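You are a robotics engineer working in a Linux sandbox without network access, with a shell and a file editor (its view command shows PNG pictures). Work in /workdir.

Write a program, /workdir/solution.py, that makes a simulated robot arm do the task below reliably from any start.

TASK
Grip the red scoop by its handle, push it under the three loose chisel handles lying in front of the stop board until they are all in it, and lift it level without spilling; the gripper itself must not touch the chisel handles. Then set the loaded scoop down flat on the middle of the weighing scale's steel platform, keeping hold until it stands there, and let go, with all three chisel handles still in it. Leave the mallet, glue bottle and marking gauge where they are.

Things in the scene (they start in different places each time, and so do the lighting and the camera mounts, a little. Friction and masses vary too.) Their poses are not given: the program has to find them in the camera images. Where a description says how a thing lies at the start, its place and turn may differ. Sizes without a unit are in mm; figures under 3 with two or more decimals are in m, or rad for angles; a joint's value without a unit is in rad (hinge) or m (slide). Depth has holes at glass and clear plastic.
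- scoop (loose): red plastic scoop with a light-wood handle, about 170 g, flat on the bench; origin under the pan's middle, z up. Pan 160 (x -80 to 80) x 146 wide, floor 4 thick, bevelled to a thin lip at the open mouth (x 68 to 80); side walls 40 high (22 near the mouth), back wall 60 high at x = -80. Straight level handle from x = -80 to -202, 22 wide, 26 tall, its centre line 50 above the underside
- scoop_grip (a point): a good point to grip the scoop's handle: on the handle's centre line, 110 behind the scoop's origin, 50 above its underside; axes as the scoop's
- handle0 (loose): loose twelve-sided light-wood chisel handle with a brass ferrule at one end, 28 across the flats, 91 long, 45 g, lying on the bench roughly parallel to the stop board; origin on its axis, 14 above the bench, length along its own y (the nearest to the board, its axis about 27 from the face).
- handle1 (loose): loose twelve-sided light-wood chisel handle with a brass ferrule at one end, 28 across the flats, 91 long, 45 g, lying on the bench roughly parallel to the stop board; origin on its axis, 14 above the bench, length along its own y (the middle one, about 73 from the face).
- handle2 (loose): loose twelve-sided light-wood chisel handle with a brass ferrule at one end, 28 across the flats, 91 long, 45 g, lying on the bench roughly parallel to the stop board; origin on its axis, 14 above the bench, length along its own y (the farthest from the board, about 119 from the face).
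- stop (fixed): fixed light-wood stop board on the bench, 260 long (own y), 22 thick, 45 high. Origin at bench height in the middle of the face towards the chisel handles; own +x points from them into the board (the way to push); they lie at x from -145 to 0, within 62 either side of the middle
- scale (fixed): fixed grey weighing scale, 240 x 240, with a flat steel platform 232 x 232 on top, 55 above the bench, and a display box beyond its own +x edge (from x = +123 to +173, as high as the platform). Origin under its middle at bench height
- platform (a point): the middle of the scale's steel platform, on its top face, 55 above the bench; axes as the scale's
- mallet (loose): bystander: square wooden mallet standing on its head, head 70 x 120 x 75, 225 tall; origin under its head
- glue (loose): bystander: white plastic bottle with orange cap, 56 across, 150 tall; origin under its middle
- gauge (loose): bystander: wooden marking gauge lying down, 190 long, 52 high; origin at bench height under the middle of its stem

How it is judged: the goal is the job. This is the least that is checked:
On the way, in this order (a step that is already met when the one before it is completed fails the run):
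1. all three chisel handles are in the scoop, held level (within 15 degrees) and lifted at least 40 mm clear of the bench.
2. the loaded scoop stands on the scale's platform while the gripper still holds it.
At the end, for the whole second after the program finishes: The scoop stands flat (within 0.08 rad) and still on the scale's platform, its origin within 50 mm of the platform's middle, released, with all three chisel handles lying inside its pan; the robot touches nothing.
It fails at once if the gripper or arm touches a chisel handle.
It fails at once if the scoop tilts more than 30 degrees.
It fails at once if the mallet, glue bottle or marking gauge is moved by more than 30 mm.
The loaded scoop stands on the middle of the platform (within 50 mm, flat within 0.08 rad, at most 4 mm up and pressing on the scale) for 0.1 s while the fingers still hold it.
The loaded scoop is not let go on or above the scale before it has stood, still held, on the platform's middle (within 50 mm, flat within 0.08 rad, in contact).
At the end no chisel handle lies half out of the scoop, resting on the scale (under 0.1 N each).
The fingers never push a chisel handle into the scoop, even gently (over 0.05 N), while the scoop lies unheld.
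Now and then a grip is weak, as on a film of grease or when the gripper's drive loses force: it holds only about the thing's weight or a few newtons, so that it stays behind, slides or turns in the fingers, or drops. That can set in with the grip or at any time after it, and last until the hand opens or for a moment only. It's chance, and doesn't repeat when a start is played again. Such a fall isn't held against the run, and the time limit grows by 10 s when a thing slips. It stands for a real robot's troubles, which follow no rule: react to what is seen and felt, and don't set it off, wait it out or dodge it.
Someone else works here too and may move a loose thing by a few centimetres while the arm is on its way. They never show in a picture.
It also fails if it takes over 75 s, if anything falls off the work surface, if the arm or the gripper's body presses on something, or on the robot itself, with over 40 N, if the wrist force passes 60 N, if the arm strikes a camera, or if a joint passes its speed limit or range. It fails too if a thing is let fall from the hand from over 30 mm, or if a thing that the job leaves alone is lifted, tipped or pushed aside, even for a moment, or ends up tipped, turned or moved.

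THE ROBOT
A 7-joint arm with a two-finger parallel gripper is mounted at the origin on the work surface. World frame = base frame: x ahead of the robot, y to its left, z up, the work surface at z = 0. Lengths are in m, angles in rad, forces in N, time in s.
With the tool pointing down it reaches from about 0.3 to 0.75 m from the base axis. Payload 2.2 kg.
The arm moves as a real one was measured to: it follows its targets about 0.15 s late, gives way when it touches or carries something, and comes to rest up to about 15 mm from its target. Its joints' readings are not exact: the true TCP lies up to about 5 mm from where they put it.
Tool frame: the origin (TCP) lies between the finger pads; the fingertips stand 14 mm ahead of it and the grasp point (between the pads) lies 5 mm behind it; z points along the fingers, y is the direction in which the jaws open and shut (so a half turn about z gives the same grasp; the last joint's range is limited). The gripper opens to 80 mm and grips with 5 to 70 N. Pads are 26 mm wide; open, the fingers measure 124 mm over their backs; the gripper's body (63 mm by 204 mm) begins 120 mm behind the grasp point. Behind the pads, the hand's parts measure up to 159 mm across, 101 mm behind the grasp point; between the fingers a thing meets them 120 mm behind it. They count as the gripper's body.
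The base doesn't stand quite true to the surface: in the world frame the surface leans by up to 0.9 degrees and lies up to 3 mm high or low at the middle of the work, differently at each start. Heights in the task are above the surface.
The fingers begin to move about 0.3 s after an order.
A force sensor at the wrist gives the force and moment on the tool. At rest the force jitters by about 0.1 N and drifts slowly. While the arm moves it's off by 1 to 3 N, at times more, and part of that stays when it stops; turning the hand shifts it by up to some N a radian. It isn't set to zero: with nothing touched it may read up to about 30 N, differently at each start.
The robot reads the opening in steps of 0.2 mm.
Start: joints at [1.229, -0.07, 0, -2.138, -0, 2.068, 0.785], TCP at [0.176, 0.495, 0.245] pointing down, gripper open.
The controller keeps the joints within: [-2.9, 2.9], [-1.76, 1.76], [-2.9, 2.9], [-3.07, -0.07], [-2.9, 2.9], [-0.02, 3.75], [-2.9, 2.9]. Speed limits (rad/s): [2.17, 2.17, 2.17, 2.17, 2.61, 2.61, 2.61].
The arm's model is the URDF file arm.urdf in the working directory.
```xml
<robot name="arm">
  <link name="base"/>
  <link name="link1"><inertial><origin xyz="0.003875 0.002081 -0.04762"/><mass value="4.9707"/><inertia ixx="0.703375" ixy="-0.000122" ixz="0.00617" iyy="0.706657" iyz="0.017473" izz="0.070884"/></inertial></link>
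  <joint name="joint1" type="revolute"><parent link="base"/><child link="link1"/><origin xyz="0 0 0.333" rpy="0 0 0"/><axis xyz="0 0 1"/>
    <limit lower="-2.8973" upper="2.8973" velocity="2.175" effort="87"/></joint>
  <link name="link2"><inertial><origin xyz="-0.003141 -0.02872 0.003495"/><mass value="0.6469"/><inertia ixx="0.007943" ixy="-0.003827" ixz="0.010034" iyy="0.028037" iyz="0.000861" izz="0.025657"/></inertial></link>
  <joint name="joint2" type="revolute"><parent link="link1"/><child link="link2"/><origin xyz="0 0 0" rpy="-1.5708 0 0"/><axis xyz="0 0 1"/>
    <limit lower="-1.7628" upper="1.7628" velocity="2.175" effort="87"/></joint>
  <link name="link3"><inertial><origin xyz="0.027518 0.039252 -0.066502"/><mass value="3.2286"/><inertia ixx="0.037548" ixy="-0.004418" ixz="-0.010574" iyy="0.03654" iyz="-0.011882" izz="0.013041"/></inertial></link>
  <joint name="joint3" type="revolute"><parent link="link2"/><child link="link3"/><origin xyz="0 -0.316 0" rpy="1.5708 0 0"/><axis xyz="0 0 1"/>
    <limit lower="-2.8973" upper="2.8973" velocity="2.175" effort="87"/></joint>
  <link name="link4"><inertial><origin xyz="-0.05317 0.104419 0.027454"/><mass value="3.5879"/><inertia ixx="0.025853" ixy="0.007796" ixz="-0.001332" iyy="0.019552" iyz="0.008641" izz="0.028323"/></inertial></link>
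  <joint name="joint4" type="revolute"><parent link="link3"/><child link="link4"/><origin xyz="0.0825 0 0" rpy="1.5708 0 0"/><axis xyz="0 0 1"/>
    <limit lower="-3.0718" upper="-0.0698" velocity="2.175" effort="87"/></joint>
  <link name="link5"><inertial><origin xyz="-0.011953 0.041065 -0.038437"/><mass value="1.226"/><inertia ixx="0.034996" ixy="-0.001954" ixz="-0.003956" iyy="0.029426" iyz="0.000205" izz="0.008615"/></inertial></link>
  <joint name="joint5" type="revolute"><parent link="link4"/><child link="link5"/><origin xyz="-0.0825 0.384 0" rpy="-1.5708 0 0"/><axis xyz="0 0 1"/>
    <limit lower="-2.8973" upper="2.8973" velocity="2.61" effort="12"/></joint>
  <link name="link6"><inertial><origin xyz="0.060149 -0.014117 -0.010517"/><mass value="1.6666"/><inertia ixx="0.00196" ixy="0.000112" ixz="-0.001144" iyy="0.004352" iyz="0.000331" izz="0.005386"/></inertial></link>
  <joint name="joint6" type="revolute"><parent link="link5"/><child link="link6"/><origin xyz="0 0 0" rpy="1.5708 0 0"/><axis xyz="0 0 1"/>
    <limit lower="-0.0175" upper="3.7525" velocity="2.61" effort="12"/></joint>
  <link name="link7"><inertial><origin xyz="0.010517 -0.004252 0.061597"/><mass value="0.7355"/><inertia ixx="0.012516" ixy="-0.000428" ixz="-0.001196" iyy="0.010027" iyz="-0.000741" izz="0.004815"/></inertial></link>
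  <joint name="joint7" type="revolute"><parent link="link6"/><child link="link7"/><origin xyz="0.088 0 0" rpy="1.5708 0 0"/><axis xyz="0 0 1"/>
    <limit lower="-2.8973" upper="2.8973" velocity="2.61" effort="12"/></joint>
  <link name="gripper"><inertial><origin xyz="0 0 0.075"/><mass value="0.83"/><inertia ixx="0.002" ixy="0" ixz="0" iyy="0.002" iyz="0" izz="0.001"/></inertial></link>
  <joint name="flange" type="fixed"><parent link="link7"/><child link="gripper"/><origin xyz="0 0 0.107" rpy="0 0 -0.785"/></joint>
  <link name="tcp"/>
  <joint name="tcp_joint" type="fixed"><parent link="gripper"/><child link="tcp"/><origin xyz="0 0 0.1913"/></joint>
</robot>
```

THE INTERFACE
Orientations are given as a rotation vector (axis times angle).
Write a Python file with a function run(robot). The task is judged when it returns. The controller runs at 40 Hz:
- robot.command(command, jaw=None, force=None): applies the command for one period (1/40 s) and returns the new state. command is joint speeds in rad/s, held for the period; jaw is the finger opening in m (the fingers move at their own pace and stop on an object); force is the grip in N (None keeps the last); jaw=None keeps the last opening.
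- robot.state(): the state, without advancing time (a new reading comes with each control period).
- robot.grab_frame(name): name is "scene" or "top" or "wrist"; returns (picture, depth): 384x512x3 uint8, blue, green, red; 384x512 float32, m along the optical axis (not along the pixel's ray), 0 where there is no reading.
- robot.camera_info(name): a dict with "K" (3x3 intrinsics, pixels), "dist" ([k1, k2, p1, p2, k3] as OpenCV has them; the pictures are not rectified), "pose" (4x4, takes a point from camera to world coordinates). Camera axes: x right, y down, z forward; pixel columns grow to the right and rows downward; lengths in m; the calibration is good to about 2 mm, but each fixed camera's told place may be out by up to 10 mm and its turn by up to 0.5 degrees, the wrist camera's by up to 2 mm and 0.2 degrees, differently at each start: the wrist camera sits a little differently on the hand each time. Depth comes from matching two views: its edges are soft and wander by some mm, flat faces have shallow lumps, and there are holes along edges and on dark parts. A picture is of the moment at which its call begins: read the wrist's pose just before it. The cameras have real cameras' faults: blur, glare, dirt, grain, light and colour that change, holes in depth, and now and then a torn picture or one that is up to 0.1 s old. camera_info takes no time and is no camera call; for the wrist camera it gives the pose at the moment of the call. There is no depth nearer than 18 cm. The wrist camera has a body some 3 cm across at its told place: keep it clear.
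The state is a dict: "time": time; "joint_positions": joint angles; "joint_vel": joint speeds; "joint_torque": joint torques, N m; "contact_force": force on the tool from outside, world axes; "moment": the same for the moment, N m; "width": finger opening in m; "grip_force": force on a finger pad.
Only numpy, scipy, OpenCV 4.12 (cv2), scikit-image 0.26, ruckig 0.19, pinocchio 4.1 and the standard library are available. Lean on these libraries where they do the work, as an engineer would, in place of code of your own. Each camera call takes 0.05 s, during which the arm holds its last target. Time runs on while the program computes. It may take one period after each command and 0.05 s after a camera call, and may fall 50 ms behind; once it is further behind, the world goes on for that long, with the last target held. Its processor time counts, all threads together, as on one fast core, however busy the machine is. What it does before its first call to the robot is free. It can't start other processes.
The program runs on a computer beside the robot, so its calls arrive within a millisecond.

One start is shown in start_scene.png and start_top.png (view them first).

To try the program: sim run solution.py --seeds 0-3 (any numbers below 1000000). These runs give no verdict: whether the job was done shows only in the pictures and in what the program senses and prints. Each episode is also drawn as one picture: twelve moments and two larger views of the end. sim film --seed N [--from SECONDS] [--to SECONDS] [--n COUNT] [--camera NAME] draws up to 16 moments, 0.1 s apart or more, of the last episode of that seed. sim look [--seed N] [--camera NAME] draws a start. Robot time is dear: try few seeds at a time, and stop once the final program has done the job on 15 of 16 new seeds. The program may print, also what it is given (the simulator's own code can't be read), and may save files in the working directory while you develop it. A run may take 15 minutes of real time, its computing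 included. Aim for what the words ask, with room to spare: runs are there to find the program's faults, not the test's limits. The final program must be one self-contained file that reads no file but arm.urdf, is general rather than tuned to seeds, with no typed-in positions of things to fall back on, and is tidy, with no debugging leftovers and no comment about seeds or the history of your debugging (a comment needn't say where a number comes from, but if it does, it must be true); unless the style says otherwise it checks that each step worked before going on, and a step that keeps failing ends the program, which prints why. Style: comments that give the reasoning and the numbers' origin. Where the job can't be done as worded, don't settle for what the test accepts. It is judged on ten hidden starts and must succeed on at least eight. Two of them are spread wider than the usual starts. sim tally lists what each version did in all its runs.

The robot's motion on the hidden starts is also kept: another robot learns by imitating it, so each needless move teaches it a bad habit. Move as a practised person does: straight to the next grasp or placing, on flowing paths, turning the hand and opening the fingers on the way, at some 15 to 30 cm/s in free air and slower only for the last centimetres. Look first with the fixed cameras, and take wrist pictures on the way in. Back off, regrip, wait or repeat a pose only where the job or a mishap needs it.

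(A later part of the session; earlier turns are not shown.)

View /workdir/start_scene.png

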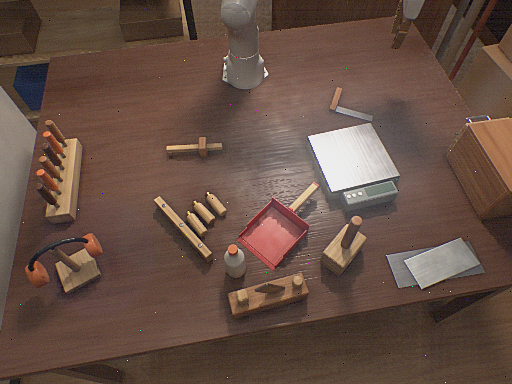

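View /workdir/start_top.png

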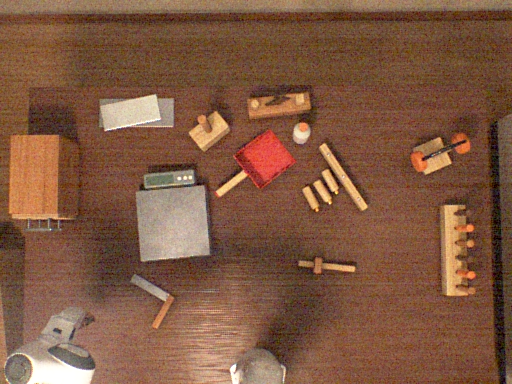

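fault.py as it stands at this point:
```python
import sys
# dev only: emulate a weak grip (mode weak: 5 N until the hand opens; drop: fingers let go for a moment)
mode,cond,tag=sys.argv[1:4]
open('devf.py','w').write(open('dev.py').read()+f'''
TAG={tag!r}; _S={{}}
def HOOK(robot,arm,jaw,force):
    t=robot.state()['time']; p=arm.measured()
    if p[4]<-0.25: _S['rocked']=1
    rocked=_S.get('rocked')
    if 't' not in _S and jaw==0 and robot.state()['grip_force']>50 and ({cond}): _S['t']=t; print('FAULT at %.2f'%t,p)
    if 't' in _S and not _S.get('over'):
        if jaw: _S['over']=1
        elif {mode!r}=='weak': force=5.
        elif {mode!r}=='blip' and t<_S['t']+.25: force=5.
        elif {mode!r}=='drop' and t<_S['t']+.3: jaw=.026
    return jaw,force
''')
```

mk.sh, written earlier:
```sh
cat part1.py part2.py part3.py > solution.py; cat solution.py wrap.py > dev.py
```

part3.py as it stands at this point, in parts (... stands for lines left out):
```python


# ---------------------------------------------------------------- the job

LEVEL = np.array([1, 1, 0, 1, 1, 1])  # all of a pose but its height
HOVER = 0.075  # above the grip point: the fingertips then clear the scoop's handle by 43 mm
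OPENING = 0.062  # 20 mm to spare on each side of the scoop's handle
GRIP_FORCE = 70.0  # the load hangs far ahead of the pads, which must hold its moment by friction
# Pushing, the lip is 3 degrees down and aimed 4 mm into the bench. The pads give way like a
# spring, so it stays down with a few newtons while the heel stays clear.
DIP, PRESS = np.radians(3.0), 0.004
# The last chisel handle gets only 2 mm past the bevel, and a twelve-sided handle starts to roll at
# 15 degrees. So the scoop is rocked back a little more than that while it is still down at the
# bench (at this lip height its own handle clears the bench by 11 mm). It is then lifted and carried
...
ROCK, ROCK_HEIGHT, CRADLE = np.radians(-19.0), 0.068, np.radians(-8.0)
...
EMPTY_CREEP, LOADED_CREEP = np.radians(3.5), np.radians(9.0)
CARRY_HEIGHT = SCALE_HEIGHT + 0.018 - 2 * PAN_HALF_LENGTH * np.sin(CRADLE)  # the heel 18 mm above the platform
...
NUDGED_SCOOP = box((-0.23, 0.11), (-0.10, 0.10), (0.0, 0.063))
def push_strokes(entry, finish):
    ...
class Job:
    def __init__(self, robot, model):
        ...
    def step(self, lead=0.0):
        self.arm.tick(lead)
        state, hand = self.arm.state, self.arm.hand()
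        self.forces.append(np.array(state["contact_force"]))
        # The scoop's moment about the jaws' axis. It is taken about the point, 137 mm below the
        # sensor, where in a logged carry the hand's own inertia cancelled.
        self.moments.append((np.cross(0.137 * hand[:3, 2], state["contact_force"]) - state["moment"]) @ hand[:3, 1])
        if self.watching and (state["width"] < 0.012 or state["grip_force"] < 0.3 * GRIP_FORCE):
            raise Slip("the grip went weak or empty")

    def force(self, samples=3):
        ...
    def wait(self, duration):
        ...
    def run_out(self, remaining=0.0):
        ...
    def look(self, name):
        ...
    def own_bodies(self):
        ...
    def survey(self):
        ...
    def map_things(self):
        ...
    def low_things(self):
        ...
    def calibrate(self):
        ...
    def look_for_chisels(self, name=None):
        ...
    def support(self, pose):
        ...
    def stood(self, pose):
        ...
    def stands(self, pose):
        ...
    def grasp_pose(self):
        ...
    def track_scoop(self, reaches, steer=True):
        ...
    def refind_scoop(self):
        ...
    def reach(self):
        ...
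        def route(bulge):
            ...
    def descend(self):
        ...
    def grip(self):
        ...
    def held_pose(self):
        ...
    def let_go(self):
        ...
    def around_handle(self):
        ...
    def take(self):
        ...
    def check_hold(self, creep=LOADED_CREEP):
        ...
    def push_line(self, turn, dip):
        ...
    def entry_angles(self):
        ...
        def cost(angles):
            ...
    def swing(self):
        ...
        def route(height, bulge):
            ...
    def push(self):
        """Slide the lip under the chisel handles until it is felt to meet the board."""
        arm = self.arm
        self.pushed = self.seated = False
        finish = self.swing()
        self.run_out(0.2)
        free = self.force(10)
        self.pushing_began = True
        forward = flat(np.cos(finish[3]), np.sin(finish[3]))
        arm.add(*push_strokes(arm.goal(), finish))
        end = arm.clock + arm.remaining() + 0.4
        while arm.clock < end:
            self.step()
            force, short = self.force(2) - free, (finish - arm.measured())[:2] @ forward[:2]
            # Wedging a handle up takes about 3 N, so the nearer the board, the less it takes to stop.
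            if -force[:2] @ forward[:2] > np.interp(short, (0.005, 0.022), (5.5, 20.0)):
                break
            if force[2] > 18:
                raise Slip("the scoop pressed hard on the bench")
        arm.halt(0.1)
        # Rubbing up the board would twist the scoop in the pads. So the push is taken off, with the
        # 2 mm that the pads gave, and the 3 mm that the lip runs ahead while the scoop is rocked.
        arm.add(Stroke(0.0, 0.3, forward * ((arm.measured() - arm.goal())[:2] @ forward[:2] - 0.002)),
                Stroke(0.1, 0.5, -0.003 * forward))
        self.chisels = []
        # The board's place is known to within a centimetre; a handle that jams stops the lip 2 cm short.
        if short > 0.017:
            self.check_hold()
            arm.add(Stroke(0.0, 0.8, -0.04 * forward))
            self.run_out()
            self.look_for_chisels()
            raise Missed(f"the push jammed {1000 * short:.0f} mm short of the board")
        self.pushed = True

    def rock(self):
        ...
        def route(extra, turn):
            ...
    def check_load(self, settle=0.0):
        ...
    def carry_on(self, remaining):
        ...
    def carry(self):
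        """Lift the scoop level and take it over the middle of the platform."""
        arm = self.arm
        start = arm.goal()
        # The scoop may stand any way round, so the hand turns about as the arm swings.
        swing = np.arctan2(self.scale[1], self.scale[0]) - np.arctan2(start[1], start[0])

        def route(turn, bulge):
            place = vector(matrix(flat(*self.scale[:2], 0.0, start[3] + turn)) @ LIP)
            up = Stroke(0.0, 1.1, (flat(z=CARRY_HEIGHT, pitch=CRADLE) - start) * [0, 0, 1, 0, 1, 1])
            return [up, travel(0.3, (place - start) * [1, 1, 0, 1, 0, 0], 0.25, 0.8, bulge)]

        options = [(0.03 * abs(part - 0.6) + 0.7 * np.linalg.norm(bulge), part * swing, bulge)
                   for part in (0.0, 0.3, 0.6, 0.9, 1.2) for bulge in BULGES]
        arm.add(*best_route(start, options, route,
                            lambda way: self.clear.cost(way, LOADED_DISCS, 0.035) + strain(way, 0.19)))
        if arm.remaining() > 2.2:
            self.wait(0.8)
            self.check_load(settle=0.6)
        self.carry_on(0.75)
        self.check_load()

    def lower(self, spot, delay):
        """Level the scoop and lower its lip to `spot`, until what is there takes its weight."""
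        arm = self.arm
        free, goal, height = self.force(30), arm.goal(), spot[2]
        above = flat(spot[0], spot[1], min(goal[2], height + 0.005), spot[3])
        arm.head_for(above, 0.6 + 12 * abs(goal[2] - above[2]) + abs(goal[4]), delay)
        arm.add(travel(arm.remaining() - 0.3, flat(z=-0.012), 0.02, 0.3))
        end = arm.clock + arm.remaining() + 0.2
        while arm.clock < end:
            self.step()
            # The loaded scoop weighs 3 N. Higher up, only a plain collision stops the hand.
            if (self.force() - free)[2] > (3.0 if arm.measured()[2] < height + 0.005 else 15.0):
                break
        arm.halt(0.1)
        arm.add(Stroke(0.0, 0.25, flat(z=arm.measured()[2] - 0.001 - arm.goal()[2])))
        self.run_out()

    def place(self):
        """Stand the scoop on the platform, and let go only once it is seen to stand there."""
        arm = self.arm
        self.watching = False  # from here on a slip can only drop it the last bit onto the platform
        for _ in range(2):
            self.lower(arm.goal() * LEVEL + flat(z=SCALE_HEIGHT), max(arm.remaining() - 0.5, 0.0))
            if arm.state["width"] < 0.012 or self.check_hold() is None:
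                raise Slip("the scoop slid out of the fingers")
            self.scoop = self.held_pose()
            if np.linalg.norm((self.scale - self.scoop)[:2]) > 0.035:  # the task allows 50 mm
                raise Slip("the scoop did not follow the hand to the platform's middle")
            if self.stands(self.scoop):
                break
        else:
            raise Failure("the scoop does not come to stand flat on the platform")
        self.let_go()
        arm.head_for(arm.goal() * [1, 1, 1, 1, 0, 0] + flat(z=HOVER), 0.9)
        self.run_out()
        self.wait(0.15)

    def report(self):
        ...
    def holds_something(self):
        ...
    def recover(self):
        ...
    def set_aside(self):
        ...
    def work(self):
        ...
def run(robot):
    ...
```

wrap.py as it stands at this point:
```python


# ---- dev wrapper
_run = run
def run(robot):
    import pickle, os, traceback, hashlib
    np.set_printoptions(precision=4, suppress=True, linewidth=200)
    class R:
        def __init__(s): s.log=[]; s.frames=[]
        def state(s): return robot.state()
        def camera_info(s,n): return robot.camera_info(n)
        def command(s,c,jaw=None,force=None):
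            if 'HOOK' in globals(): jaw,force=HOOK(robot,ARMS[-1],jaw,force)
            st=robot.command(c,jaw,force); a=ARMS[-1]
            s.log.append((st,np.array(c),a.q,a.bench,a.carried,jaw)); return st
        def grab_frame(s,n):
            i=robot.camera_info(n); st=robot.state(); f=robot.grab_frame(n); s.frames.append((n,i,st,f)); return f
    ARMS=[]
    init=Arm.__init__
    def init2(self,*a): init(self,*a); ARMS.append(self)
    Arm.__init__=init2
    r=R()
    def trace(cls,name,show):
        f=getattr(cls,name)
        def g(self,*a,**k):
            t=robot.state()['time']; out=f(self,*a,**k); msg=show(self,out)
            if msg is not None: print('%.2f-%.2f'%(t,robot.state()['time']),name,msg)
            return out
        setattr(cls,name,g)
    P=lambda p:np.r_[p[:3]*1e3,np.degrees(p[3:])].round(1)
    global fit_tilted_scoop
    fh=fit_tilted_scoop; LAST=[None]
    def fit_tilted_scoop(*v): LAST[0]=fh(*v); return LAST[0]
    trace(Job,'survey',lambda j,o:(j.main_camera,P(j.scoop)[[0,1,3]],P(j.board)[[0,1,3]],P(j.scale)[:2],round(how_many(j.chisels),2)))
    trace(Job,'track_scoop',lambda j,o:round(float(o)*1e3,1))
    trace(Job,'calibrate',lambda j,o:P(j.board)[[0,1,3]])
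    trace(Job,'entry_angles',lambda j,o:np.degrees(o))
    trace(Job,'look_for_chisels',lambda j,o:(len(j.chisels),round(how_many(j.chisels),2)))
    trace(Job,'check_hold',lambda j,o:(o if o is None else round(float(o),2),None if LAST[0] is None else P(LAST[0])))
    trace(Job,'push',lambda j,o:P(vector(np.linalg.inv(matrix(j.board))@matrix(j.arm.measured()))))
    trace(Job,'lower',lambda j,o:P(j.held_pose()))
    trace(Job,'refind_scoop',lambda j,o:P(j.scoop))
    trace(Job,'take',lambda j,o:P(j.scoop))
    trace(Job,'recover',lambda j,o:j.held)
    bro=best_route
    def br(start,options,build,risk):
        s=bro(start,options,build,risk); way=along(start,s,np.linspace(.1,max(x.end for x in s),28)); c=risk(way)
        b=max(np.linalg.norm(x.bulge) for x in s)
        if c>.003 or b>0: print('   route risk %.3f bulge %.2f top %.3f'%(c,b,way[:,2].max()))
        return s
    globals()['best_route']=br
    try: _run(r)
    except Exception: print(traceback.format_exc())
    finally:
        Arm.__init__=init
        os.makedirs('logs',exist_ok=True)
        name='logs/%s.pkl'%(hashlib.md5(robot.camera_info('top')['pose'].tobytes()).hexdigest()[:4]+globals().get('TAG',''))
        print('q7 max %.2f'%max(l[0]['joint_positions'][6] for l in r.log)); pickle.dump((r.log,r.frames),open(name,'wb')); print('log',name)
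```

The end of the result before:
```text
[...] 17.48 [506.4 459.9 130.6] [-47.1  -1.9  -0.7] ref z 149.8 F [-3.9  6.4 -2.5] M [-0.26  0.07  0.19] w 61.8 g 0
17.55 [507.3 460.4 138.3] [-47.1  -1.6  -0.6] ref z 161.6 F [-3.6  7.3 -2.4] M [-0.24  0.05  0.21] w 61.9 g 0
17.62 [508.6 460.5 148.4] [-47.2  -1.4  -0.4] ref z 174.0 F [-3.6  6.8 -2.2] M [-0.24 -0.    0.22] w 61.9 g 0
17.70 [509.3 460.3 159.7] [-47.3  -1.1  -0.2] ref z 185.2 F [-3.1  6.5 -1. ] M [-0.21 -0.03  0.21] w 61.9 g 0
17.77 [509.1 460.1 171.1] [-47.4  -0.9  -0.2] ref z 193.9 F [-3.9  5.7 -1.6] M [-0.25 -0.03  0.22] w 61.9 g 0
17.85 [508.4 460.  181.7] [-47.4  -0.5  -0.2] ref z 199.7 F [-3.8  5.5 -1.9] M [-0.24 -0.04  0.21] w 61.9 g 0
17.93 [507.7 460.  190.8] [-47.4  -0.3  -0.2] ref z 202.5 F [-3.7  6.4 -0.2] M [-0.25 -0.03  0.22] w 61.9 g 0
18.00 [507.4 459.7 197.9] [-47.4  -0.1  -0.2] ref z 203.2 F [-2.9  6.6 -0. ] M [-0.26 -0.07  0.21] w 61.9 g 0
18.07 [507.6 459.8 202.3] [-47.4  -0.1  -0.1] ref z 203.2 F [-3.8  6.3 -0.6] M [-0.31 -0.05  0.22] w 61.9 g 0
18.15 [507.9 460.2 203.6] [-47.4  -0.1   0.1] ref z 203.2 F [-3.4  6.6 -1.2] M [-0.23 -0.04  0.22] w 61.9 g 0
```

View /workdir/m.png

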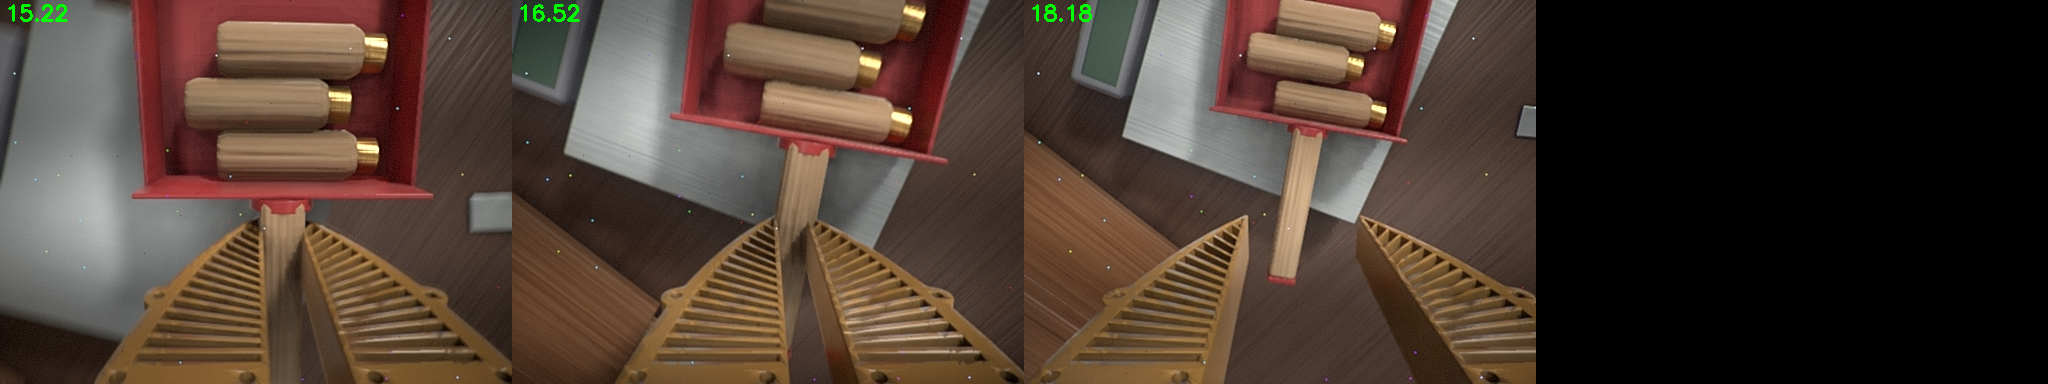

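```bash
cd /workdir; python3 - <<'E'
def rep(a,b):
    global s
    assert s.count(a)==1,(s.count(a),a)
    s=s.replace(a,b)
s=open('part3.py').read()
rep('''        while arm.clock < end:
            self.step()
            # The loaded''','''        while arm.clock < end and arm.state["width"] > EMPTY:
            self.step()
            # The loaded''')
s=s.replace('["width"] < 0.012','["width"] < EMPTY')
rep("GRIP_FORCE = 70.0","EMPTY = 0.012  # fingers nearer together than this have lost the 22 mm handle\nGRIP_FORCE = 70.0")
rep("for part in (0.0, 0.3, 0.6, 0.9, 1.2)","for part in (0.0, 0.3, 0.6, 0.9, 1.3, 1.8)")
open('part3.py','w').write(s)
s=open('wrap.py').read()
rep("def state(s): return robot.state()","def state(s): return SP(robot.state())")
rep("return st\n","return SP(st)\n")
rep("    class R:","    SP=lambda st: dict(st,grip_force=70.) if globals().get('GREASE') and 't' in _S and not _S.get('over') and st['grip_force']>1 else st\n    class R:")
open('wrap.py','w').write(s)
E
sh mk.sh
python3 fault.py weak "rocked and p[1]>-0.12" g1; echo "GREASE=1" >> devf.py; sim run devf.py --seeds 13-13; sim run dev.py --seeds 14-17
```

```text
seed 13: ran (35.07 s, 0.32 s of it while the program computed)
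  peaks (forces smoothed over 0.04 s; joint_speed as a share of its limit): {'wrist_N': 22.4, 'joint_speed': 0.37}; upsets: ['scoop was moved 32 mm at 2.6 s']
  printed:
    0.08-0.31 survey ('top', array([676.7, -31.5, -34.6]), array([ 602.6, -289. , -110.7]), array([572.1, 367. ]), 2.84)
    2.43-2.51 track_scoop 20.6
    2.78-2.86 track_scoop 34.1
    3.13-3.21 track_scoop 1.0
    3.53-3.61 track_scoop 0.7
    4.53-4.58 look_for_chisels (3, 2.84)
    5.01-5.06 check_hold (0.23, array([ 0.7, -0.7,  0.2,  0.1, -0. ,  0. ]))
    5.06-5.11 calibrate [ 591.3 -302.9 -109.7]
    0.31-5.11 take [643.4 -71.9   0.  -33.5   0.    0. ]
    5.11-5.11 entry_angles [0. 3.]
       route risk 0.026 bulge 0.03 top 0.020
    5.76-5.83 check_hold (0.23, array([ 0.1, -0.1, -0.2, -0.1,  0.1, -0.1]))
    7.06-7.13 look_for_chisels (3, 2.93)
    7.31-7.38 check_hold (0.26, array([ 0.3,  0.4, -0.1,  0.7,  0.1, -0. ]))
    5.11-10.11 push [ 0.   7.2 -4.   0.2  3.4 -0.1]
    10.91-10.98 check_hold (1.21, array([-1.1, -0.6, -1. , -0.6,  0.4, -0.2]))
       route risk 0.049 bulge 0.00 top 0.095
    12.13-12.21 check_hold (3.23, array([-1. , -0.6, -2.7, -0.2,  1. ,  0. ]))
    FAULT at 12.91 [ 0.5973 -0.1192  0.0947 -1.6269 -0.1396 -0.0003]
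    Slip: the scoop slid 3 mm and turned 13 degrees.
    13.43-13.48 check_hold (0.04, array([-40.3,  -0.1, -49. ,   0. ,  29.5,   0. ]))
    13.48-13.53 look_for_chisels (1, 2.12)
    13.53-16.56 lower [652.7  31.5   2.5 -83.6  -0.1   0.1]
    16.68-16.73 check_hold (0.11, array([-1.1, -0.2, -0.6, -0.2,  0.1, -0.2]))
    13.06-17.26 recover False
    17.26-17.31 track_scoop 0.5
    17.76-17.81 look_for_chisels (3, 2.82)
    18.23-18.28 check_hold (0.23, array([ 0.4, -1.6,  1.9,  0.5,  0. , -0.1]))
    17.26-18.28 take [650.8  32.3   1.9 -83.3   0.   -0.1]
    18.28-18.28 entry_angles [10.  3.]
       route risk 0.167 bulge 0.00 top 0.020
    18.97-19.04 look_for_chisels (2, 2.94)
    19.22-19.29 check_hold (0.23, array([ 0. ,  0. , -0.2,  0.1,  0. ,  0. ]))
    22.57-22.64 check_hold (0.37, array([ 1.5,  0.1,  2.8,  0.4, -1.3, -0.1]))
    23.42-23.47 look_for_chisels (1, 0.77)
    Scooping again: the push jammed 19 mm short of the board.
    23.47-23.47 entry_angles [5. 3.]
       route risk 0.052 bulge 0.00 top 0.020
    24.19-24.27 look_for_chisels (1, 0.8)
    24.44-24.52 check_hold (0.34, array([-0.3, -0.4, -1.1, -0.3,  0.6,  0. ]))
    23.47-26.22 push [-0.3 23.5 -4.4  0.1  3.   0.1]
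       route risk 0.053 bulge 0.00 top 0.068
    27.02-27.09 check_hold (0.66, array([-1.2, -0.4, -1.5, -0.4,  0.7, -0. ]))
       route risk 0.089 bulge 0.00 top 0.095
    28.24-28.32 check_hold (3.15, array([-1.8, -0.3, -3.8, -0.1,  1.5,  0. ]))
    30.17-30.24 check_hold (3.17, array([ 0.3,  0.2,  0.4, -0. , -0.2,  0. ]))
    30.24-32.04 lower [551.1 352.9  57.9 -51.3  -0.2   0.2]
    32.04-32.09 check_hold (3.22, array([ 0.2, -0.4,  0.2,  0. , -0.4,  0. ]))
    Done: the scoop stands 1 mm from the platform's middle with three chisel handles in it.
    q7 max 2.65
    log logs/d08bg1.pkl
seed 13 drawn, picture: /workdir/pics/film_29_13.png
1 run
seed 14: ran (19.96 s, 0.71 s of it while the program computed)
  peaks (forces smoothed over 0.04 s; joint_speed as a share of its limit): {'wrist_N': 11.32, 'joint_speed': 0.47}
  printed:
    0.53-0.76 survey ('top', array([682.4,  88. , -43.4]), array([ 525.7, -456.7,  -81.7]), array([528. , 392.1]), 2.79)
    2.58-2.66 track_scoop 14.5
    2.93-3.01 track_scoop 1.8
    3.33-3.41 track_scoop 1.4
    4.33-4.38 look_for_chisels (3, 2.81)
    4.81-4.86 check_hold (0.23, array([ 0.5,  0.2,  0. ,  0.1, -0. ,  0. ]))
    4.86-4.91 calibrate [ 538.1 -469.3  -80.9]
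    0.76-4.91 take [687.3  77.4   0.  -42.5   0.    0. ]
    4.91-4.96 entry_angles [0. 3.]
    5.61-5.68 check_hold (0.23, array([-0.2, -0.3, -0.3, -0.1,  0.2,  0. ]))
    7.31-7.38 look_for_chisels (3, 2.81)
    7.56-7.63 check_hold (0.23, array([ 0. ,  0.2,  0. ,  0.1, -0. , -0.1]))
    4.91-10.13 push [-6.7  2.9 -5.   0.1  3.6 -0.1]
    10.93-11.01 check_hold (1.03, array([-1.4, -0. , -2.9,  0. ,  1.4,  0. ]))
    12.18-12.26 check_hold (3.1, array([-1. , -0.2, -2.5, -0.1,  1.2,  0. ]))
    14.91-14.98 check_hold (3.16, array([ 0.9, -0. ,  0.2,  0.1, -0.9,  0. ]))
    14.98-16.98 lower [530.1 379.7  54.6 -35.3  -0.2   0.1]
    16.98-17.03 check_hold (3.22, array([-0.4, -0.5,  0.6, -0.2,  0.4,  0. ]))
    Done: the scoop stands 0 mm from the platform's middle with three chisel handles in it.
    q7 max 2.43
    log logs/3881.pkl
seed 15: ran (19.32 s, 1.02 s of it while the program computed)
  peaks (forces smoothed over 0.04 s; joint_speed as a share of its limit): {'wrist_N': 8.12, 'joint_speed': 0.39}
  printed:
    0.88-1.12 survey ('top', array([608.7,  53.8, -13.8]), array([ 539.1, -248.5, -101.4]), array([538.8, 296.7]), 2.75)
    2.92-3.00 track_scoop 7.2
    3.27-3.35 track_scoop 4.3
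    3.67-3.75 track_scoop 2.0
    4.67-4.72 look_for_chisels (3, 2.76)
    5.15-5.20 check_hold (0.25, array([ 0.9,  0.9, -0.3, -0.5,  0.1, -0. ]))
    5.20-5.25 calibrate [ 543.8 -252.8 -101.1]
    1.12-5.25 take [612.   50.3   0.  -13.4   0.    0. ]
    5.25-5.25 entry_angles [0. 3.]
       route risk 0.023 bulge 0.00 top 0.046
    5.90-5.97 check_hold (0.25, array([ 0.1,  0. , -0.2,  0. ,  0. , -0. ]))
    7.47-7.55 look_for_chisels (3, 2.75)
    7.72-7.80 check_hold (0.27, array([ 0.1,  0.1, -0. ,  0. ,  0. , -0. ]))
    5.25-10.75 push [ 2.5  4.  -4.6  0.2  3.3 -0. ]
    11.55-11.62 check_hold (1.21, array([-0.6,  0.6, -1. ,  0.4,  0.6, -0. ]))
    12.78-12.85 check_hold (3.28, array([-1.7, -0.2, -4. , -0.1,  1.7,  0. ]))
    14.22-14.30 check_hold (3.25, array([ 0.9, -0.1, -0.5,  0. , -0.7,  0. ]))
    14.30-16.35 lower [541.1 292.5  53.6 -69.3  -0.1   0.2]
    16.35-16.40 check_hold (3.34, array([-0.2, -0.1,  0.4, -0.1, -0.1,  0. ]))
    Done: the scoop stands 0 mm from the platform's middle with three chisel handles in it.
    q7 max 2.67
    log logs/0eb9.pkl
seed 16: ran (19.31 s, 0.93 s of it while the program computed)
  peaks (forces smoothed over 0.04 s; joint_speed as a share of its limit): {'wrist_N': 7.63, 'joint_speed': 0.39}; upsets: ['scoop was moved 20 mm at 3.2 s']
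  printed:
    0.78-1.03 survey ('top', array([ 515.5, -123.7,  -44.5]), array([ 632.3, -329.5,  -97.5]), array([547.2, 391.2]), 2.73)
    3.08-3.16 track_scoop 23.5
    3.43-3.51 track_scoop 16.8
    3.78-3.86 track_scoop 1.3
    4.18-4.26 track_scoop 0.7
    5.18-5.23 look_for_chisels (3, 2.73)
    5.66-5.71 check_hold (0.23, array([ 0.5,  0.3, -0.6, -0.1, -0. ,  0.1]))
    5.71-5.76 calibrate [ 646.1 -317.3  -96.7]
    1.03-5.76 take [ 545.2 -117.7    0.   -43.5    0.     0. ]
    5.76-5.76 entry_angles [5. 3.]
    6.41-6.48 check_hold (0.23, array([-0.2,  0. , -0.3,  0. ,  0.2, -0.1]))
    7.08-7.16 look_for_chisels (3, 2.73)
    7.33-7.41 check_hold (0.23, array([ 0.1,  0. , -0.1,  0. ,  0. , -0. ]))
    5.76-10.18 push [ 1.9 -2.  -4.1  0.1  3.5 -0.1]
    10.98-11.06 check_hold (0.91, array([-0.2, -0.1, -0.7,  0. ,  0.2,  0. ]))
    12.21-12.28 check_hold (3.27, array([-1.4, -0.4, -3.9, -0.1,  1.1,  0. ]))
    12.93-13.01 check_hold (3.31, array([ 0. , -0. , -0.2, -0. ,  0.2,  0. ]))
    14.36-14.43 check_hold (3.25, array([-0.1, -0.1, -0.3, -0. ,  0.1,  0. ]))
    14.43-16.33 lower [553.5 402.   56.9 -59.5  -0.4   0.3]
    16.33-16.38 check_hold (3.19, array([-0.6,  0.1, -0.3,  0.1,  0.5,  0. ]))
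    Done: the scoop stands 2 mm from the platform's middle with three chisel handles in it.
    q7 max 2.63
    log logs/82d1.pkl
seed 17: ran (20.98 s, 0.81 s of it while the program computed)
  peaks (forces smoothed over 0.04 s; joint_speed as a share of its limit): {'wrist_N': 8.04, 'joint_speed': 0.38}
  printed:
    0.64-0.91 survey ('top', array([546.5,  27.6, -49.5]), array([ 539.7, -350.7,  -96.4]), array([532.1, 417. ]), 2.92)
    2.68-2.76 track_scoop 22.9
    3.03-3.11 track_scoop 1.2
    3.43-3.51 track_scoop 1.6
    4.43-4.48 look_for_chisels (3, 2.96)
    4.91-4.96 check_hold (0.23, array([ 0.8,  0.3, -0. , -0.1, -0. , -0. ]))
    4.96-5.01 calibrate [ 566.6 -363.7  -94.8]
    0.91-5.01 take [562.7  14.6   0.  -48.2   0.    0. ]
    5.01-5.01 entry_angles [0. 3.]
    Slip: the grip went weak or empty.
    5.53-5.58 check_hold (0.11, array([ 0.4, -1.2, -7.9, -0.4,  0. , -0.4]))
    5.58-5.63 look_for_chisels (3, 2.94)
    5.13-6.13 recover False
    6.13-6.18 track_scoop 0.1
    6.68-6.73 look_for_chisels (3, 2.95)
    7.16-7.21 check_hold (0.23, array([ 0.5, -0.5,  0.3,  0.4, -0.3, -0.1]))
    6.13-7.21 take [563.7  14.9   0.3 -48.1  -0.3  -0.1]
    7.21-7.21 entry_angles [0. 3.]
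    7.86-7.93 check_hold (0.23, array([-0.5, -0.3, -1.2, -0.2,  0.6,  0.1]))
    8.51-8.58 look_for_chisels (3, 3.02)
    8.76-8.83 check_hold (0.23, array([ 0.1, -0.1,  0. ,  0. , -0. ,  0.1]))
    7.21-11.63 push [ 1.1  0.7 -4.1 -0.1  3.4  0. ]
    12.43-12.51 check_hold (0.95, array([-0.8, -0. , -1.9,  0.1,  0.9, -0.1]))
    13.68-13.76 check_hold (3.1, array([-2.3, -0.3, -4.9, -0.3,  2. ,  0. ]))
    16.03-16.11 check_hold (3.05, array([ 0.7,  0.3,  0.2,  0.1, -0.7,  0. ]))
    16.11-18.01 lower [539.8 403.7  56.  -53.3  -0.3   0.1]
    18.01-18.06 check_hold (3.12, array([-0.1, -0.4,  0.6, -0.1, -0. ,  0. ]))
    Done: the scoop stands 1 mm from the platform's middle with three chisel handles in it.
    q7 max 2.64
    log logs/f6e4.pkl
seed 14 drawn, picture: /workdir/pics/film_33_14.png
seed 15 drawn, picture: /workdir/pics/film_33_15.png
seed 16 drawn, picture: /workdir/pics/film_33_16.png
seed 17 drawn, picture: /workdir/pics/film_33_17.png
4 run
```

```bash
cd /workdir && sh mk.sh && wc -l solution.py && sed -n 1,420p solution.py
```

```bash
cd /workdir && sed -n 421,820p solution.py
```

```bash
cd /workdir && sed -n '821,$p' solution.py; sim tally
```

```text
1339 solution.py
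"""Scoop up three chisel handles against a stop board and set the loaded scoop on the scale.

The top camera finds everything; the wrist camera guides the fingers to the scoop's handle,
measures the bench and the scoop in the hand, and so also calibrates the fixed cameras.
Motions are sums of overlapping smooth strokes, so corners are rounded and a new picture
only adds a small stroke to the motion under way.

A pose is [x, y, z, yaw, pitch, roll] of the scoop's frame over the bench (z = 0 on the
surface, pitch > 0 is lip down). Units: m, rad, N, s.
"""
import copy
import itertools
from collections import deque

import cv2
import numpy as np
import pinocchio as pin
from scipy import ndimage
from scipy.spatial.transform import Rotation

cv2.setNumThreads(1)

# Sizes from the task description.
PAN_HALF_LENGTH, PAN_HALF_WIDTH, PAN_FLOOR = 0.080, 0.073, 0.004
GRIP_POINT = np.array([-0.110, 0.0, 0.050])
CHISEL_RADIUS, CHISEL_LENGTH = 0.014, 0.091
BOARD_HALF_LENGTH, BOARD_THICKNESS, BOARD_HEIGHT = 0.130, 0.022, 0.045
SCALE_HALF, SCALE_HEIGHT = 0.120, 0.055


class Failure(Exception):
    """A step that cannot be done; the message says why."""


class Slip(Exception):
    """The scoop has moved in the fingers, or the grip has gone weak."""


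class Missed(Exception):
    """Chisel handles are still, or again, on the bench."""


# ---------------------------------------------------------------- geometry

def matrix(pose):
    T = np.eye(4)
    T[:3, :3] = Rotation.from_euler("ZYX", pose[3:]).as_matrix()
    T[:3, 3] = pose[:3]
    return T


def vector(T):
    return np.r_[T[:3, 3], Rotation.from_matrix(T[:3, :3]).as_euler("ZYX")]


def flat(x=0.0, y=0.0, z=0.0, yaw=0.0, pitch=0.0):
    return np.array([x, y, z, yaw, pitch, 0.0])


def apply(T, points):
    return points @ T[:3, :3].T + T[:3, 3]


def wrap(angle):
    return (angle + np.pi) % (2 * np.pi) - np.pi


def box(xs, ys, zs):
    return np.array(list(itertools.product(xs, ys, zs)))


def lattice(xs, ys, z):
    """Points on a level grid, x along the rows and y along the columns."""
    x, y = np.meshgrid(xs, ys, indexing="ij")
    return np.dstack([x, y, np.full_like(x, z)])


LIP = matrix(flat(PAN_HALF_LENGTH))
GRIP = matrix(flat(*GRIP_POINT))


# ---------------------------------------------------------------- pictures

def sample(image, uv):
    return cv2.remap(image, uv.astype(np.float32), None, cv2.INTER_LINEAR)


def fit_plane(points, tolerances):
    """z = a x + b y + c through most of the points, with an ever tighter band of inliers."""
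    if len(points) < 100:
        return None
    A = np.c_[points[:, :2], np.ones(len(points))]
    plane = np.array([0.0, 0.0, np.median(points[:, 2])])
    for tolerance in tolerances:
        near = abs(points[:, 2] - A @ plane) < tolerance
        if near.sum() < 100:
            return None
        plane = np.linalg.lstsq(A[near], points[near, 2], rcond=None)[0]
    return plane


def plane_frame(plane):
    return matrix([0.0, 0.0, plane[2], 0.0, -np.arctan(plane[0]), np.arctan(plane[1])])


def pixel_rays(info):
    pixels = np.mgrid[:384, :512][::-1].reshape(2, -1).T.astype(np.float32)
    xy = cv2.undistortPoints(pixels[:, None], info["K"], info["dist"]).reshape(384, 512, 2)
    return np.dstack([xy, np.ones((384, 512), np.float32)])


class View:
    """A picture with its depth. `pose` takes camera points to the frame that it is used in."""

    def __init__(self, picture, depth, info, rays):
        self.depth, self.rays = depth, rays
        self.K, self.dist, self.pose = info["K"], info["dist"], info["pose"]
        # The median removes hot pixels and most of the grain.
        blue, green, red = cv2.split(cv2.medianBlur(picture, 3).astype(np.float32))
        # The scoop's red has green and blue alike; browns, wood and orange have more green, and
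        # purple lens flare more blue. Dividing by the broadly blurred red takes out the lighting
        # without shifting edges towards shadows, as a ratio pixel by pixel would.
        self.red = (red - green - abs(green - blue)) / (cv2.blur(red, (41, 41)) + 15)
        # High on light wood and brass; low on the dark bench, the red pan and white glare.
        self.wood = green - 0.6 * blue

    def project(self, points):
        p = (points - self.pose[:3, 3]) @ self.pose[:3, :3]
        z = np.maximum(p[..., 2], 0.01)
        x, y = p[..., 0] / z, p[..., 1] / z
        r2 = np.minimum(x * x + y * y, 2.0)
        bend = 1 + r2 * (self.dist[0] + r2 * self.dist[1])
        return np.stack([x * bend * self.K[0, 0] + self.K[0, 2], y * bend * self.K[1, 1] + self.K[1, 2]], -1)

    def points(self, step=1):
        """The points of every step-th pixel, and which of them have a depth reading."""
        depth = self.depth[::step, ::step]
        return apply(self.pose.astype(np.float32), self.rays[::step, ::step] * depth[..., None]), depth > 0

    def heights(self):
        z = self.rays @ self.pose[2, :3].astype(np.float32) * self.depth + np.float32(self.pose[2, 3])
        return cv2.medianBlur(np.where(self.depth > 0, z, np.float32(0)), 3)

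    def cover(self, corner_sets, grow):
        """Mask of the pixels within `grow` pixels of the convex bodies with these corners."""
        mask = np.zeros(self.depth.shape, np.uint8)
        for corners in corner_sets:
            cv2.fillConvexPoly(mask, cv2.convexHull(self.project(corners).round().astype(np.int32)), 1)
        return cv2.dilate(mask, np.ones((2 * grow + 1,) * 2, np.uint8))

    def arm(self):
        """Mask of the arm in a fixed camera: all that is taller than the mallet, with its soft edge."""
        return cv2.dilate((self.heights() > 0.26).astype(np.uint8), np.ones((13, 13), np.uint8))

    def fingers(self):
        """Mask of the fingers in the wrist camera: too near for depth, and in the lower part."""
        mask = (self.depth < 0.185).astype(np.uint8)
        mask[:205] = 0
        return mask

    def bench(self):
        """The bench's frame, from the points within the arm's reach; None if too little shows."""
        points, valid = self.points(5)
        valid &= (abs(points[..., 2]) < 0.04) & (np.hypot(points[..., 0], points[..., 1]) < 0.8)
        valid &= self.red[::5, ::5] < 0.35  # the pan's floor would pass for bench
        plane = fit_plane(points[valid], (0.02, 0.01, 0.006, 0.004, 0.003))
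        return None if plane is None else plane_frame(plane)


def search(layers, cell, yaws):
    """Best fit of a template of weighted rectangles, as (score, row, column, yaw).

    Each layer is (map, [(x0, x1, y0, y1, weight), ...]) and scores the weighted means of its
    map over the rectangles. Turning the map instead of the template makes them box filters.
    """
    rows, columns = layers[0][0].shape
    size = int(np.hypot(rows, columns))
    best = (-np.inf, 0.0, 0.0, 0.0)
    for yaw in yaws:
        turn = cv2.getRotationMatrix2D((columns / 2, rows / 2), -np.degrees(yaw), 1.0)
        turn[:, 2] += (size - columns) / 2, (size - rows) / 2
        score = np.zeros((size, size), np.float32)
        for image, rectangles in layers:
            pad = int(np.abs(np.array(rectangles)[:, :4]).max() / cell) + 1
            turned = cv2.warpAffine(image, turn + [[0, 0, pad], [0, 0, pad]], (size + 2 * pad,) * 2)
            for x0, x1, y0, y1, weight in rectangles:
                mean = cv2.blur(turned, (int((y1 - y0) / cell) | 1, int((x1 - x0) / cell) | 1))
                i, j = pad + round((x0 + x1) / 2 / cell), pad + round((y0 + y1) / 2 / cell)
                score = cv2.scaleAdd(mean[i:i + size, j:j + size], weight, score)
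        _, value, _, place = cv2.minMaxLoc(score)
        if value > best[0]:
            column, row = cv2.invertAffineTransform(turn) @ [*place, 1.0]
            best = (value, row, column, yaw)
    return best


def silhouette(view, T, boxes):
    """Points along the outline of a union of boxes, and their outward normals in the picture."""
    points, normals, hulls = [], [], []
    for corners in boxes:
        uv = view.project(apply(T, corners))
        first = cv2.convexHull(uv.astype(np.float32), returnPoints=False)[:, 0]
        second = np.roll(first, -1)
        along = uv[second] - uv[first]
        out = along[:, ::-1] * [1, -1] / (np.linalg.norm(along, axis=1, keepdims=True) + 1e-9)
        hulls.append((out, (out * uv[first]).sum(1)))
        counts = (np.linalg.norm(corners[second] - corners[first], axis=1) / 0.005).astype(int)
        edge = np.repeat(np.arange(len(first)), counts)
        part = (np.arange(len(edge)) - (counts.cumsum() - counts)[edge] + 0.5) / counts[edge]
        points.append(corners[first[edge]] + part[:, None] * (corners[second] - corners[first])[edge])
        normals.append(out[edge])
    points, normals = np.vstack(points), np.vstack(normals)
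    uv = view.project(apply(T, points))
    keep = ((uv > 3) & (uv < [508, 380])).all(1)
    for out, offset in hulls:
        keep &= ((uv + 0.5 * normals) @ out.T > offset).any(1)
    return points[keep], normals[keep]


def fit_outline(view, parts, pose, reaches, free=(0, 1, 3), hidden=None, above=-1.0):
    """Move the `free` coordinates of a pose until the outlines of its parts lie on their edges.

    A part is (boxes, feature image, least fall of the feature per pixel at a true edge).
    Each round looks `reach` (m) either way along the outline's normals. Returns the pose and
    the share of the visible outline that ended up on an edge.
    """
    pose, free, share = np.array(pose), list(free), 0.0
    for reach in reaches:
        T = matrix(pose)
        per_metre = view.K[0, 0] / np.linalg.norm(view.pose[:3, 3] - pose[:3])
        n = int(reach * per_metre) + 4
        found = []
        for boxes, feature, least in parts:
            points, normals = silhouette(view, T, boxes)
            if len(points):
                probes = view.project(apply(T, points))[:, None] + np.arange(-n, n + 1)[:, None] * normals[:, None]
                fall = -ndimage.gaussian_filter1d(sample(feature, probes), 1.2, axis=1, order=1, mode="nearest")
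                found.append((points, normals, fall / least))
        if not found:
            return pose, 0.0
        points, normals, fall = (np.vstack(column) for column in zip(*found))
        uv = view.project(apply(T, points))
        rows, peak = np.arange(len(uv)), fall[:, 1:-1].argmax(1) + 1
        before, at, after = (fall[rows, peak + k] for k in (-1, 0, 1))
        miss = peak - n + np.clip(0.5 * (after - before) / np.maximum(2 * at - before - after, 1e-6), -1, 1)
        edge = uv + miss[:, None] * normals
        seen = ((edge > 3) & (edge < [508, 380])).all(1) & (points[:, 2] > above)
        if hidden is not None:
            seen &= sample(hidden, edge[None])[0] == 0
        good = seen & (at > 1)
        if good.sum() < 12:
            return pose, 0.0
        J = np.array([((view.project(apply(matrix(pose + 1e-4 * np.eye(6)[k]), points)) - uv) * normals).sum(1)
                      for k in free]).T / 1e-4
        step, scale, fine = np.zeros(len(free)), float(n), max(1.0, 0.002 * per_metre)
        for _ in range(6):  # Cauchy weights, narrowed each time, shed the false edges
            weight = good / (1 + ((miss - J @ step) / scale) ** 2)
            step = np.linalg.solve(J.T @ (J * weight[:, None]) + 1e3 * np.eye(len(free)), J.T @ (miss * weight))
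            scale = max(scale / 2, fine)
        pose[free] += step
        share = (good & (abs(miss - J @ step) < fine)).sum() / max(seen.sum(), 25)
    return pose, share


# The pan as boxes: floor, high side walls, back wall and low side walls. Where the side walls
# step down and end, and the wood's extent on the handle, were read off wrist pictures.
PAN_BOXES = [box(xs, (-y, y), (0.0, z)) for xs, y, z in (((-0.08, 0.080), 0.070, 0.002),
                                                        ((-0.08, 0.032), PAN_HALF_WIDTH, 0.040),
                                                        ((-0.08, -0.077), PAN_HALF_WIDTH, 0.060))]
PAN_BOXES += [box((0.032, 0.072), ys, (0.0, 0.022)) for ys in ((-0.073, -0.070), (0.070, 0.073))]
HANDLE_BOX = box((-0.197, -0.086), (-0.011, 0.011), (0.037, 0.063))
SCOOP_HULLS = [box((-0.085, 0.08), (-0.078, 0.078), (0.0, 0.045)), box((-0.085, -0.07), (-0.078, 0.078), (0.0, 0.06)),
               box((-0.21, -0.08), (-0.016, 0.016), (0.02, 0.063))]
BOARD_BOX = box((0.0, BOARD_THICKNESS), (-BOARD_HALF_LENGTH, BOARD_HALF_LENGTH), (0.0, BOARD_HEIGHT))

# Maps cover the half of the bench in front of the arm, somewhat beyond its reach.
CELL = 0.005
MAP_X, MAP_Y = np.arange(0.10, 0.95, CELL), np.arange(-0.70, 0.70, CELL)


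def rectify(view, image, height):
    """The image as a map, free of parallax for things of this height."""
    return sample(image, view.project(lattice(MAP_X, MAP_Y, height)))


def map_pose(row, column, yaw):
    return flat(MAP_X[0] + row * CELL, MAP_Y[0] + column * CELL, 0.0, wrap(yaw))


def search_near_peak(layers, size, half, yaws):
    """`search` within `half` cells of where the first map is highest over a square of `size` cells."""
    centre = np.array(cv2.minMaxLoc(cv2.blur(layers[0][0], (size, size)))[3][::-1])
    first = np.maximum(centre - half, 0)
    crop = tuple(slice(i, i + 2 * half) for i in first)
    score, row, column, yaw = search([(image[crop], parts) for image, parts in layers], CELL, yaws)
    return score, map_pose(first[0] + row, first[1] + column, yaw)


def fit_scoop(view, pose, reaches, free=(0, 1, 3), hidden=None, handle=True):
    parts = [(PAN_BOXES, view.red, 0.015)] + handle * [([HANDLE_BOX], view.wood, 2.5)]
    return fit_outline(view, parts, pose, reaches, free, hidden)


def find_scoop(view, heights, support=lambda pose: 0.0):
    """The reddest patch of its size is the pan; the raised handle beside it gives the direction.
    `support` gives the height of what it would stand on."""
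    red = rectify(view, view.red, 0.02) * (abs(heights) < 0.13)
    usual, most = np.median(red), cv2.blur(red, (21, 21)).max()
    red = np.clip((red - usual) / max(most - usual, 0.1), 0, 1)
    score, pose = search_near_peak(
        [(red, [(-0.08, 0.08, -0.073, 0.073, 1.0)]),
         (np.where(heights < 0.13, np.clip(heights / 0.05, 0, 3), 0),
          [(-0.20, -0.09, -0.01, 0.01, 0.5), (-0.20, -0.10, -0.05, 0.05, -0.5)])],
        31, 48, np.radians(np.arange(0, 360, 12)))
    pose, share = fit_scoop(view, pose + flat(z=support(pose)), (0.03, 0.012, 0.006))
    return pose if score > 0.5 and share > 0.4 else None


def find_scale(heights):
    """A 240 mm square plateau, 55 mm high. Its yaw is only known up to quarter turns."""
    plateau = (abs(heights - SCALE_HEIGHT) < 0.018).astype(np.float32)
    score, pose = search_near_peak(
        [(plateau, [(-0.118, 0.118, -0.118, 0.118, 2.0), (-0.14, 0.14, -0.14, 0.14, -1.4)])],
        45, 45, np.radians(np.arange(-45, 45, 5)))
    return pose if score > 0.6 else None


def find_board(view, heights):
    """A narrow 260 mm ridge, bare behind, with low things (the chisel handles) in front."""
    relief = cv2.resize(np.clip(heights / 0.04, 0, 2), None, fx=0.5, fy=0.5, interpolation=cv2.INTER_AREA)
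    ridge = np.where(relief > 1.6, 0, np.minimum(relief, 1))
    low = np.where(relief > 0.9, -1, np.minimum(relief, 0.5))
    score, row, column, yaw = search(
        [(ridge, [(0.0, 0.022, -0.125, 0.125, 1.0)]), (low, [(-0.135, -0.02, -0.04, 0.04, 1.0)]),
         (relief, [(0.035, 0.06, -0.125, 0.125, -0.7), (-0.05, -0.015, -0.125, 0.125, -0.4)])],
        2 * CELL, np.radians(np.arange(0, 360, 6)))
    # Only the top edges are fitted: a side face may be lit or shaded, so its edge is ambiguous.
    pose, share = fit_outline(view, [([BOARD_BOX], view.wood, 2.5)], map_pose(2 * row + 0.5, 2 * column + 0.5, yaw),
                              (0.010, 0.006, 0.003), above=BOARD_HEIGHT - 0.001)
    return pose if score > 0.55 and share > 0.6 else None


FINE = 0.002
CHISEL_AREA = 0.0023  # one chisel handle from above: 28 x 91 mm, less what the ferrule narrows


def grown(mask, distance):
    size = 2 * round(distance / FINE) + 1
    return cv2.dilate(mask.astype(np.uint8), np.ones((size, size), np.uint8)) > 0


def find_chisels(view, board, behind, aside, hidden=None, things=None):
    """Chisel handles on the bench before the board, as patches of points in the board's frame.

    Depth tells where something low lies; colour, whose edges are much sharper, gives its outline.
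    Handles that touch each other make one patch. `hidden` masks the picture and `things` the map.
    """
    B = matrix(board)
    grid = lattice(np.arange(-behind, -0.007, FINE), np.arange(-aside, aside, FINE), CHISEL_RADIUS + 0.004)
    on_bench = apply(B, grid)
    uv = view.project(on_bench)
    wood, heights = sample(view.wood, uv), cv2.blur(sample(view.heights(), uv), (5, 5))
    spine = lattice([BOARD_THICKNESS / 2], np.arange(-0.12, 0.12, 0.005), BOARD_HEIGHT)
    board_wood = np.median(sample(view.wood, view.project(apply(B, spine))))
    other = grown(heights > 0.058, 0.012)
    if hidden is not None:
        other |= sample(hidden, uv) > 0
    if things is not None:
        other |= grown(things[cells(on_bench)] > 0, 0.008)
    low = (heights > 0.011) & (heights < 0.036) & ~other
    near = grown(low, 0.012) & ~other
    count, groups = cv2.connectedComponents(near.astype(np.uint8))
    mask = np.zeros(wood.shape, bool)
    for k in np.flatnonzero(np.bincount(groups[low], minlength=count) * FINE ** 2 > 0.25 * CHISEL_AREA):
        group = groups == k
        around = grown(group, 0.016) & (heights < 0.008) & ~other
        if around.any():
            dark, bright = np.median(wood[around]), np.percentile(wood[group & low], 80)
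            if bright - dark > max(0.4 * (board_wood - dark), 10):
                mask |= group & (wood > dark + 0.38 * (bright - dark))
    mask = cv2.morphologyEx(mask.astype(np.uint8), cv2.MORPH_OPEN, np.ones((3, 3), np.uint8))
    _, labels, stats, _ = cv2.connectedComponentsWithStats(mask, connectivity=4)
    # The soft depth makes a handle about 21 mm high on average; bright steel lies lower or higher.
    return [grid[labels == k] for k in np.flatnonzero(stats[:, cv2.CC_STAT_AREA] * FINE ** 2 > 0.35 * CHISEL_AREA)
            if k and 0.014 < heights[labels == k].mean() < 0.032]


def how_many(patches):
    return sum(len(patch) for patch in patches) * FINE ** 2 / CHISEL_AREA


def count_in_pan(view, T):
    """Chisel handles in the back of the pan at T, from the wrist camera: the area that is not
    red and is raised off the floor (or so near that it has no depth)."""
    uv = view.project(apply(T, lattice(np.arange(-0.076, 0.02, FINE), np.arange(-0.066, 0.066, FINE), 0.022)))
    depth = sample(view.depth, uv)
    above = apply(np.linalg.inv(T) @ view.pose, sample(view.rays, uv) * depth[..., None])[..., 2]
    return ((above > 0.014) & (sample(view.red, uv) < 0.2)).sum() * FINE ** 2 / CHISEL_AREA


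def fit_tilted_scoop(view, expected):
    """The scoop's full pose from a close wrist picture, or None. `expected` is a matrix."""
    fingers, (points, valid) = view.fingers(), view.points(4)
    # The floor's depth gives height and tilt best, if no chisel handles lie on it.
    points = apply(np.linalg.inv(expected), points) - [0, 0, PAN_FLOOR]
    floor = points[valid & (abs(points[..., :2] + [0.01, 0]) < [0.05, 0.05]).all(-1)]
    plane = fit_plane(floor, (0.1, 0.01, 0.003, 0.001))
    if plane is not None and np.mean(abs(floor[:, :2] @ plane[:2] + plane[2] - floor[:, 2]) < 0.0015) > 0.85:
        tilted, local = plane_frame(plane), copy.copy(view)
        local.pose = np.linalg.inv(expected @ tilted) @ view.pose
        start = flat(*(apply(np.linalg.inv(tilted), GRIP_POINT) - GRIP_POINT)[:2])
        for reaches in ((0.012, 0.004), (0.04, 0.02, 0.008, 0.004)):
            pose, share = fit_scoop(local, start, reaches, hidden=fingers, handle=False)
            if share > 0.6:
                return vector(expected @ tilted @ matrix(pose))
    # The outline alone gives the pitch to about a degree. If the scoop is not where it
    # should be, it has most likely turned lip down about the fingers.
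    best, most = None, 0.65
    for dip, reaches in [(0.0, (0.012, 0.004))] + [(d, (0.03, 0.015, 0.008, 0.004)) for d in (0.15, 0.35, 0.0)]:
        start = vector(expected @ GRIP @ matrix(flat(pitch=dip)) @ np.linalg.inv(GRIP))
```

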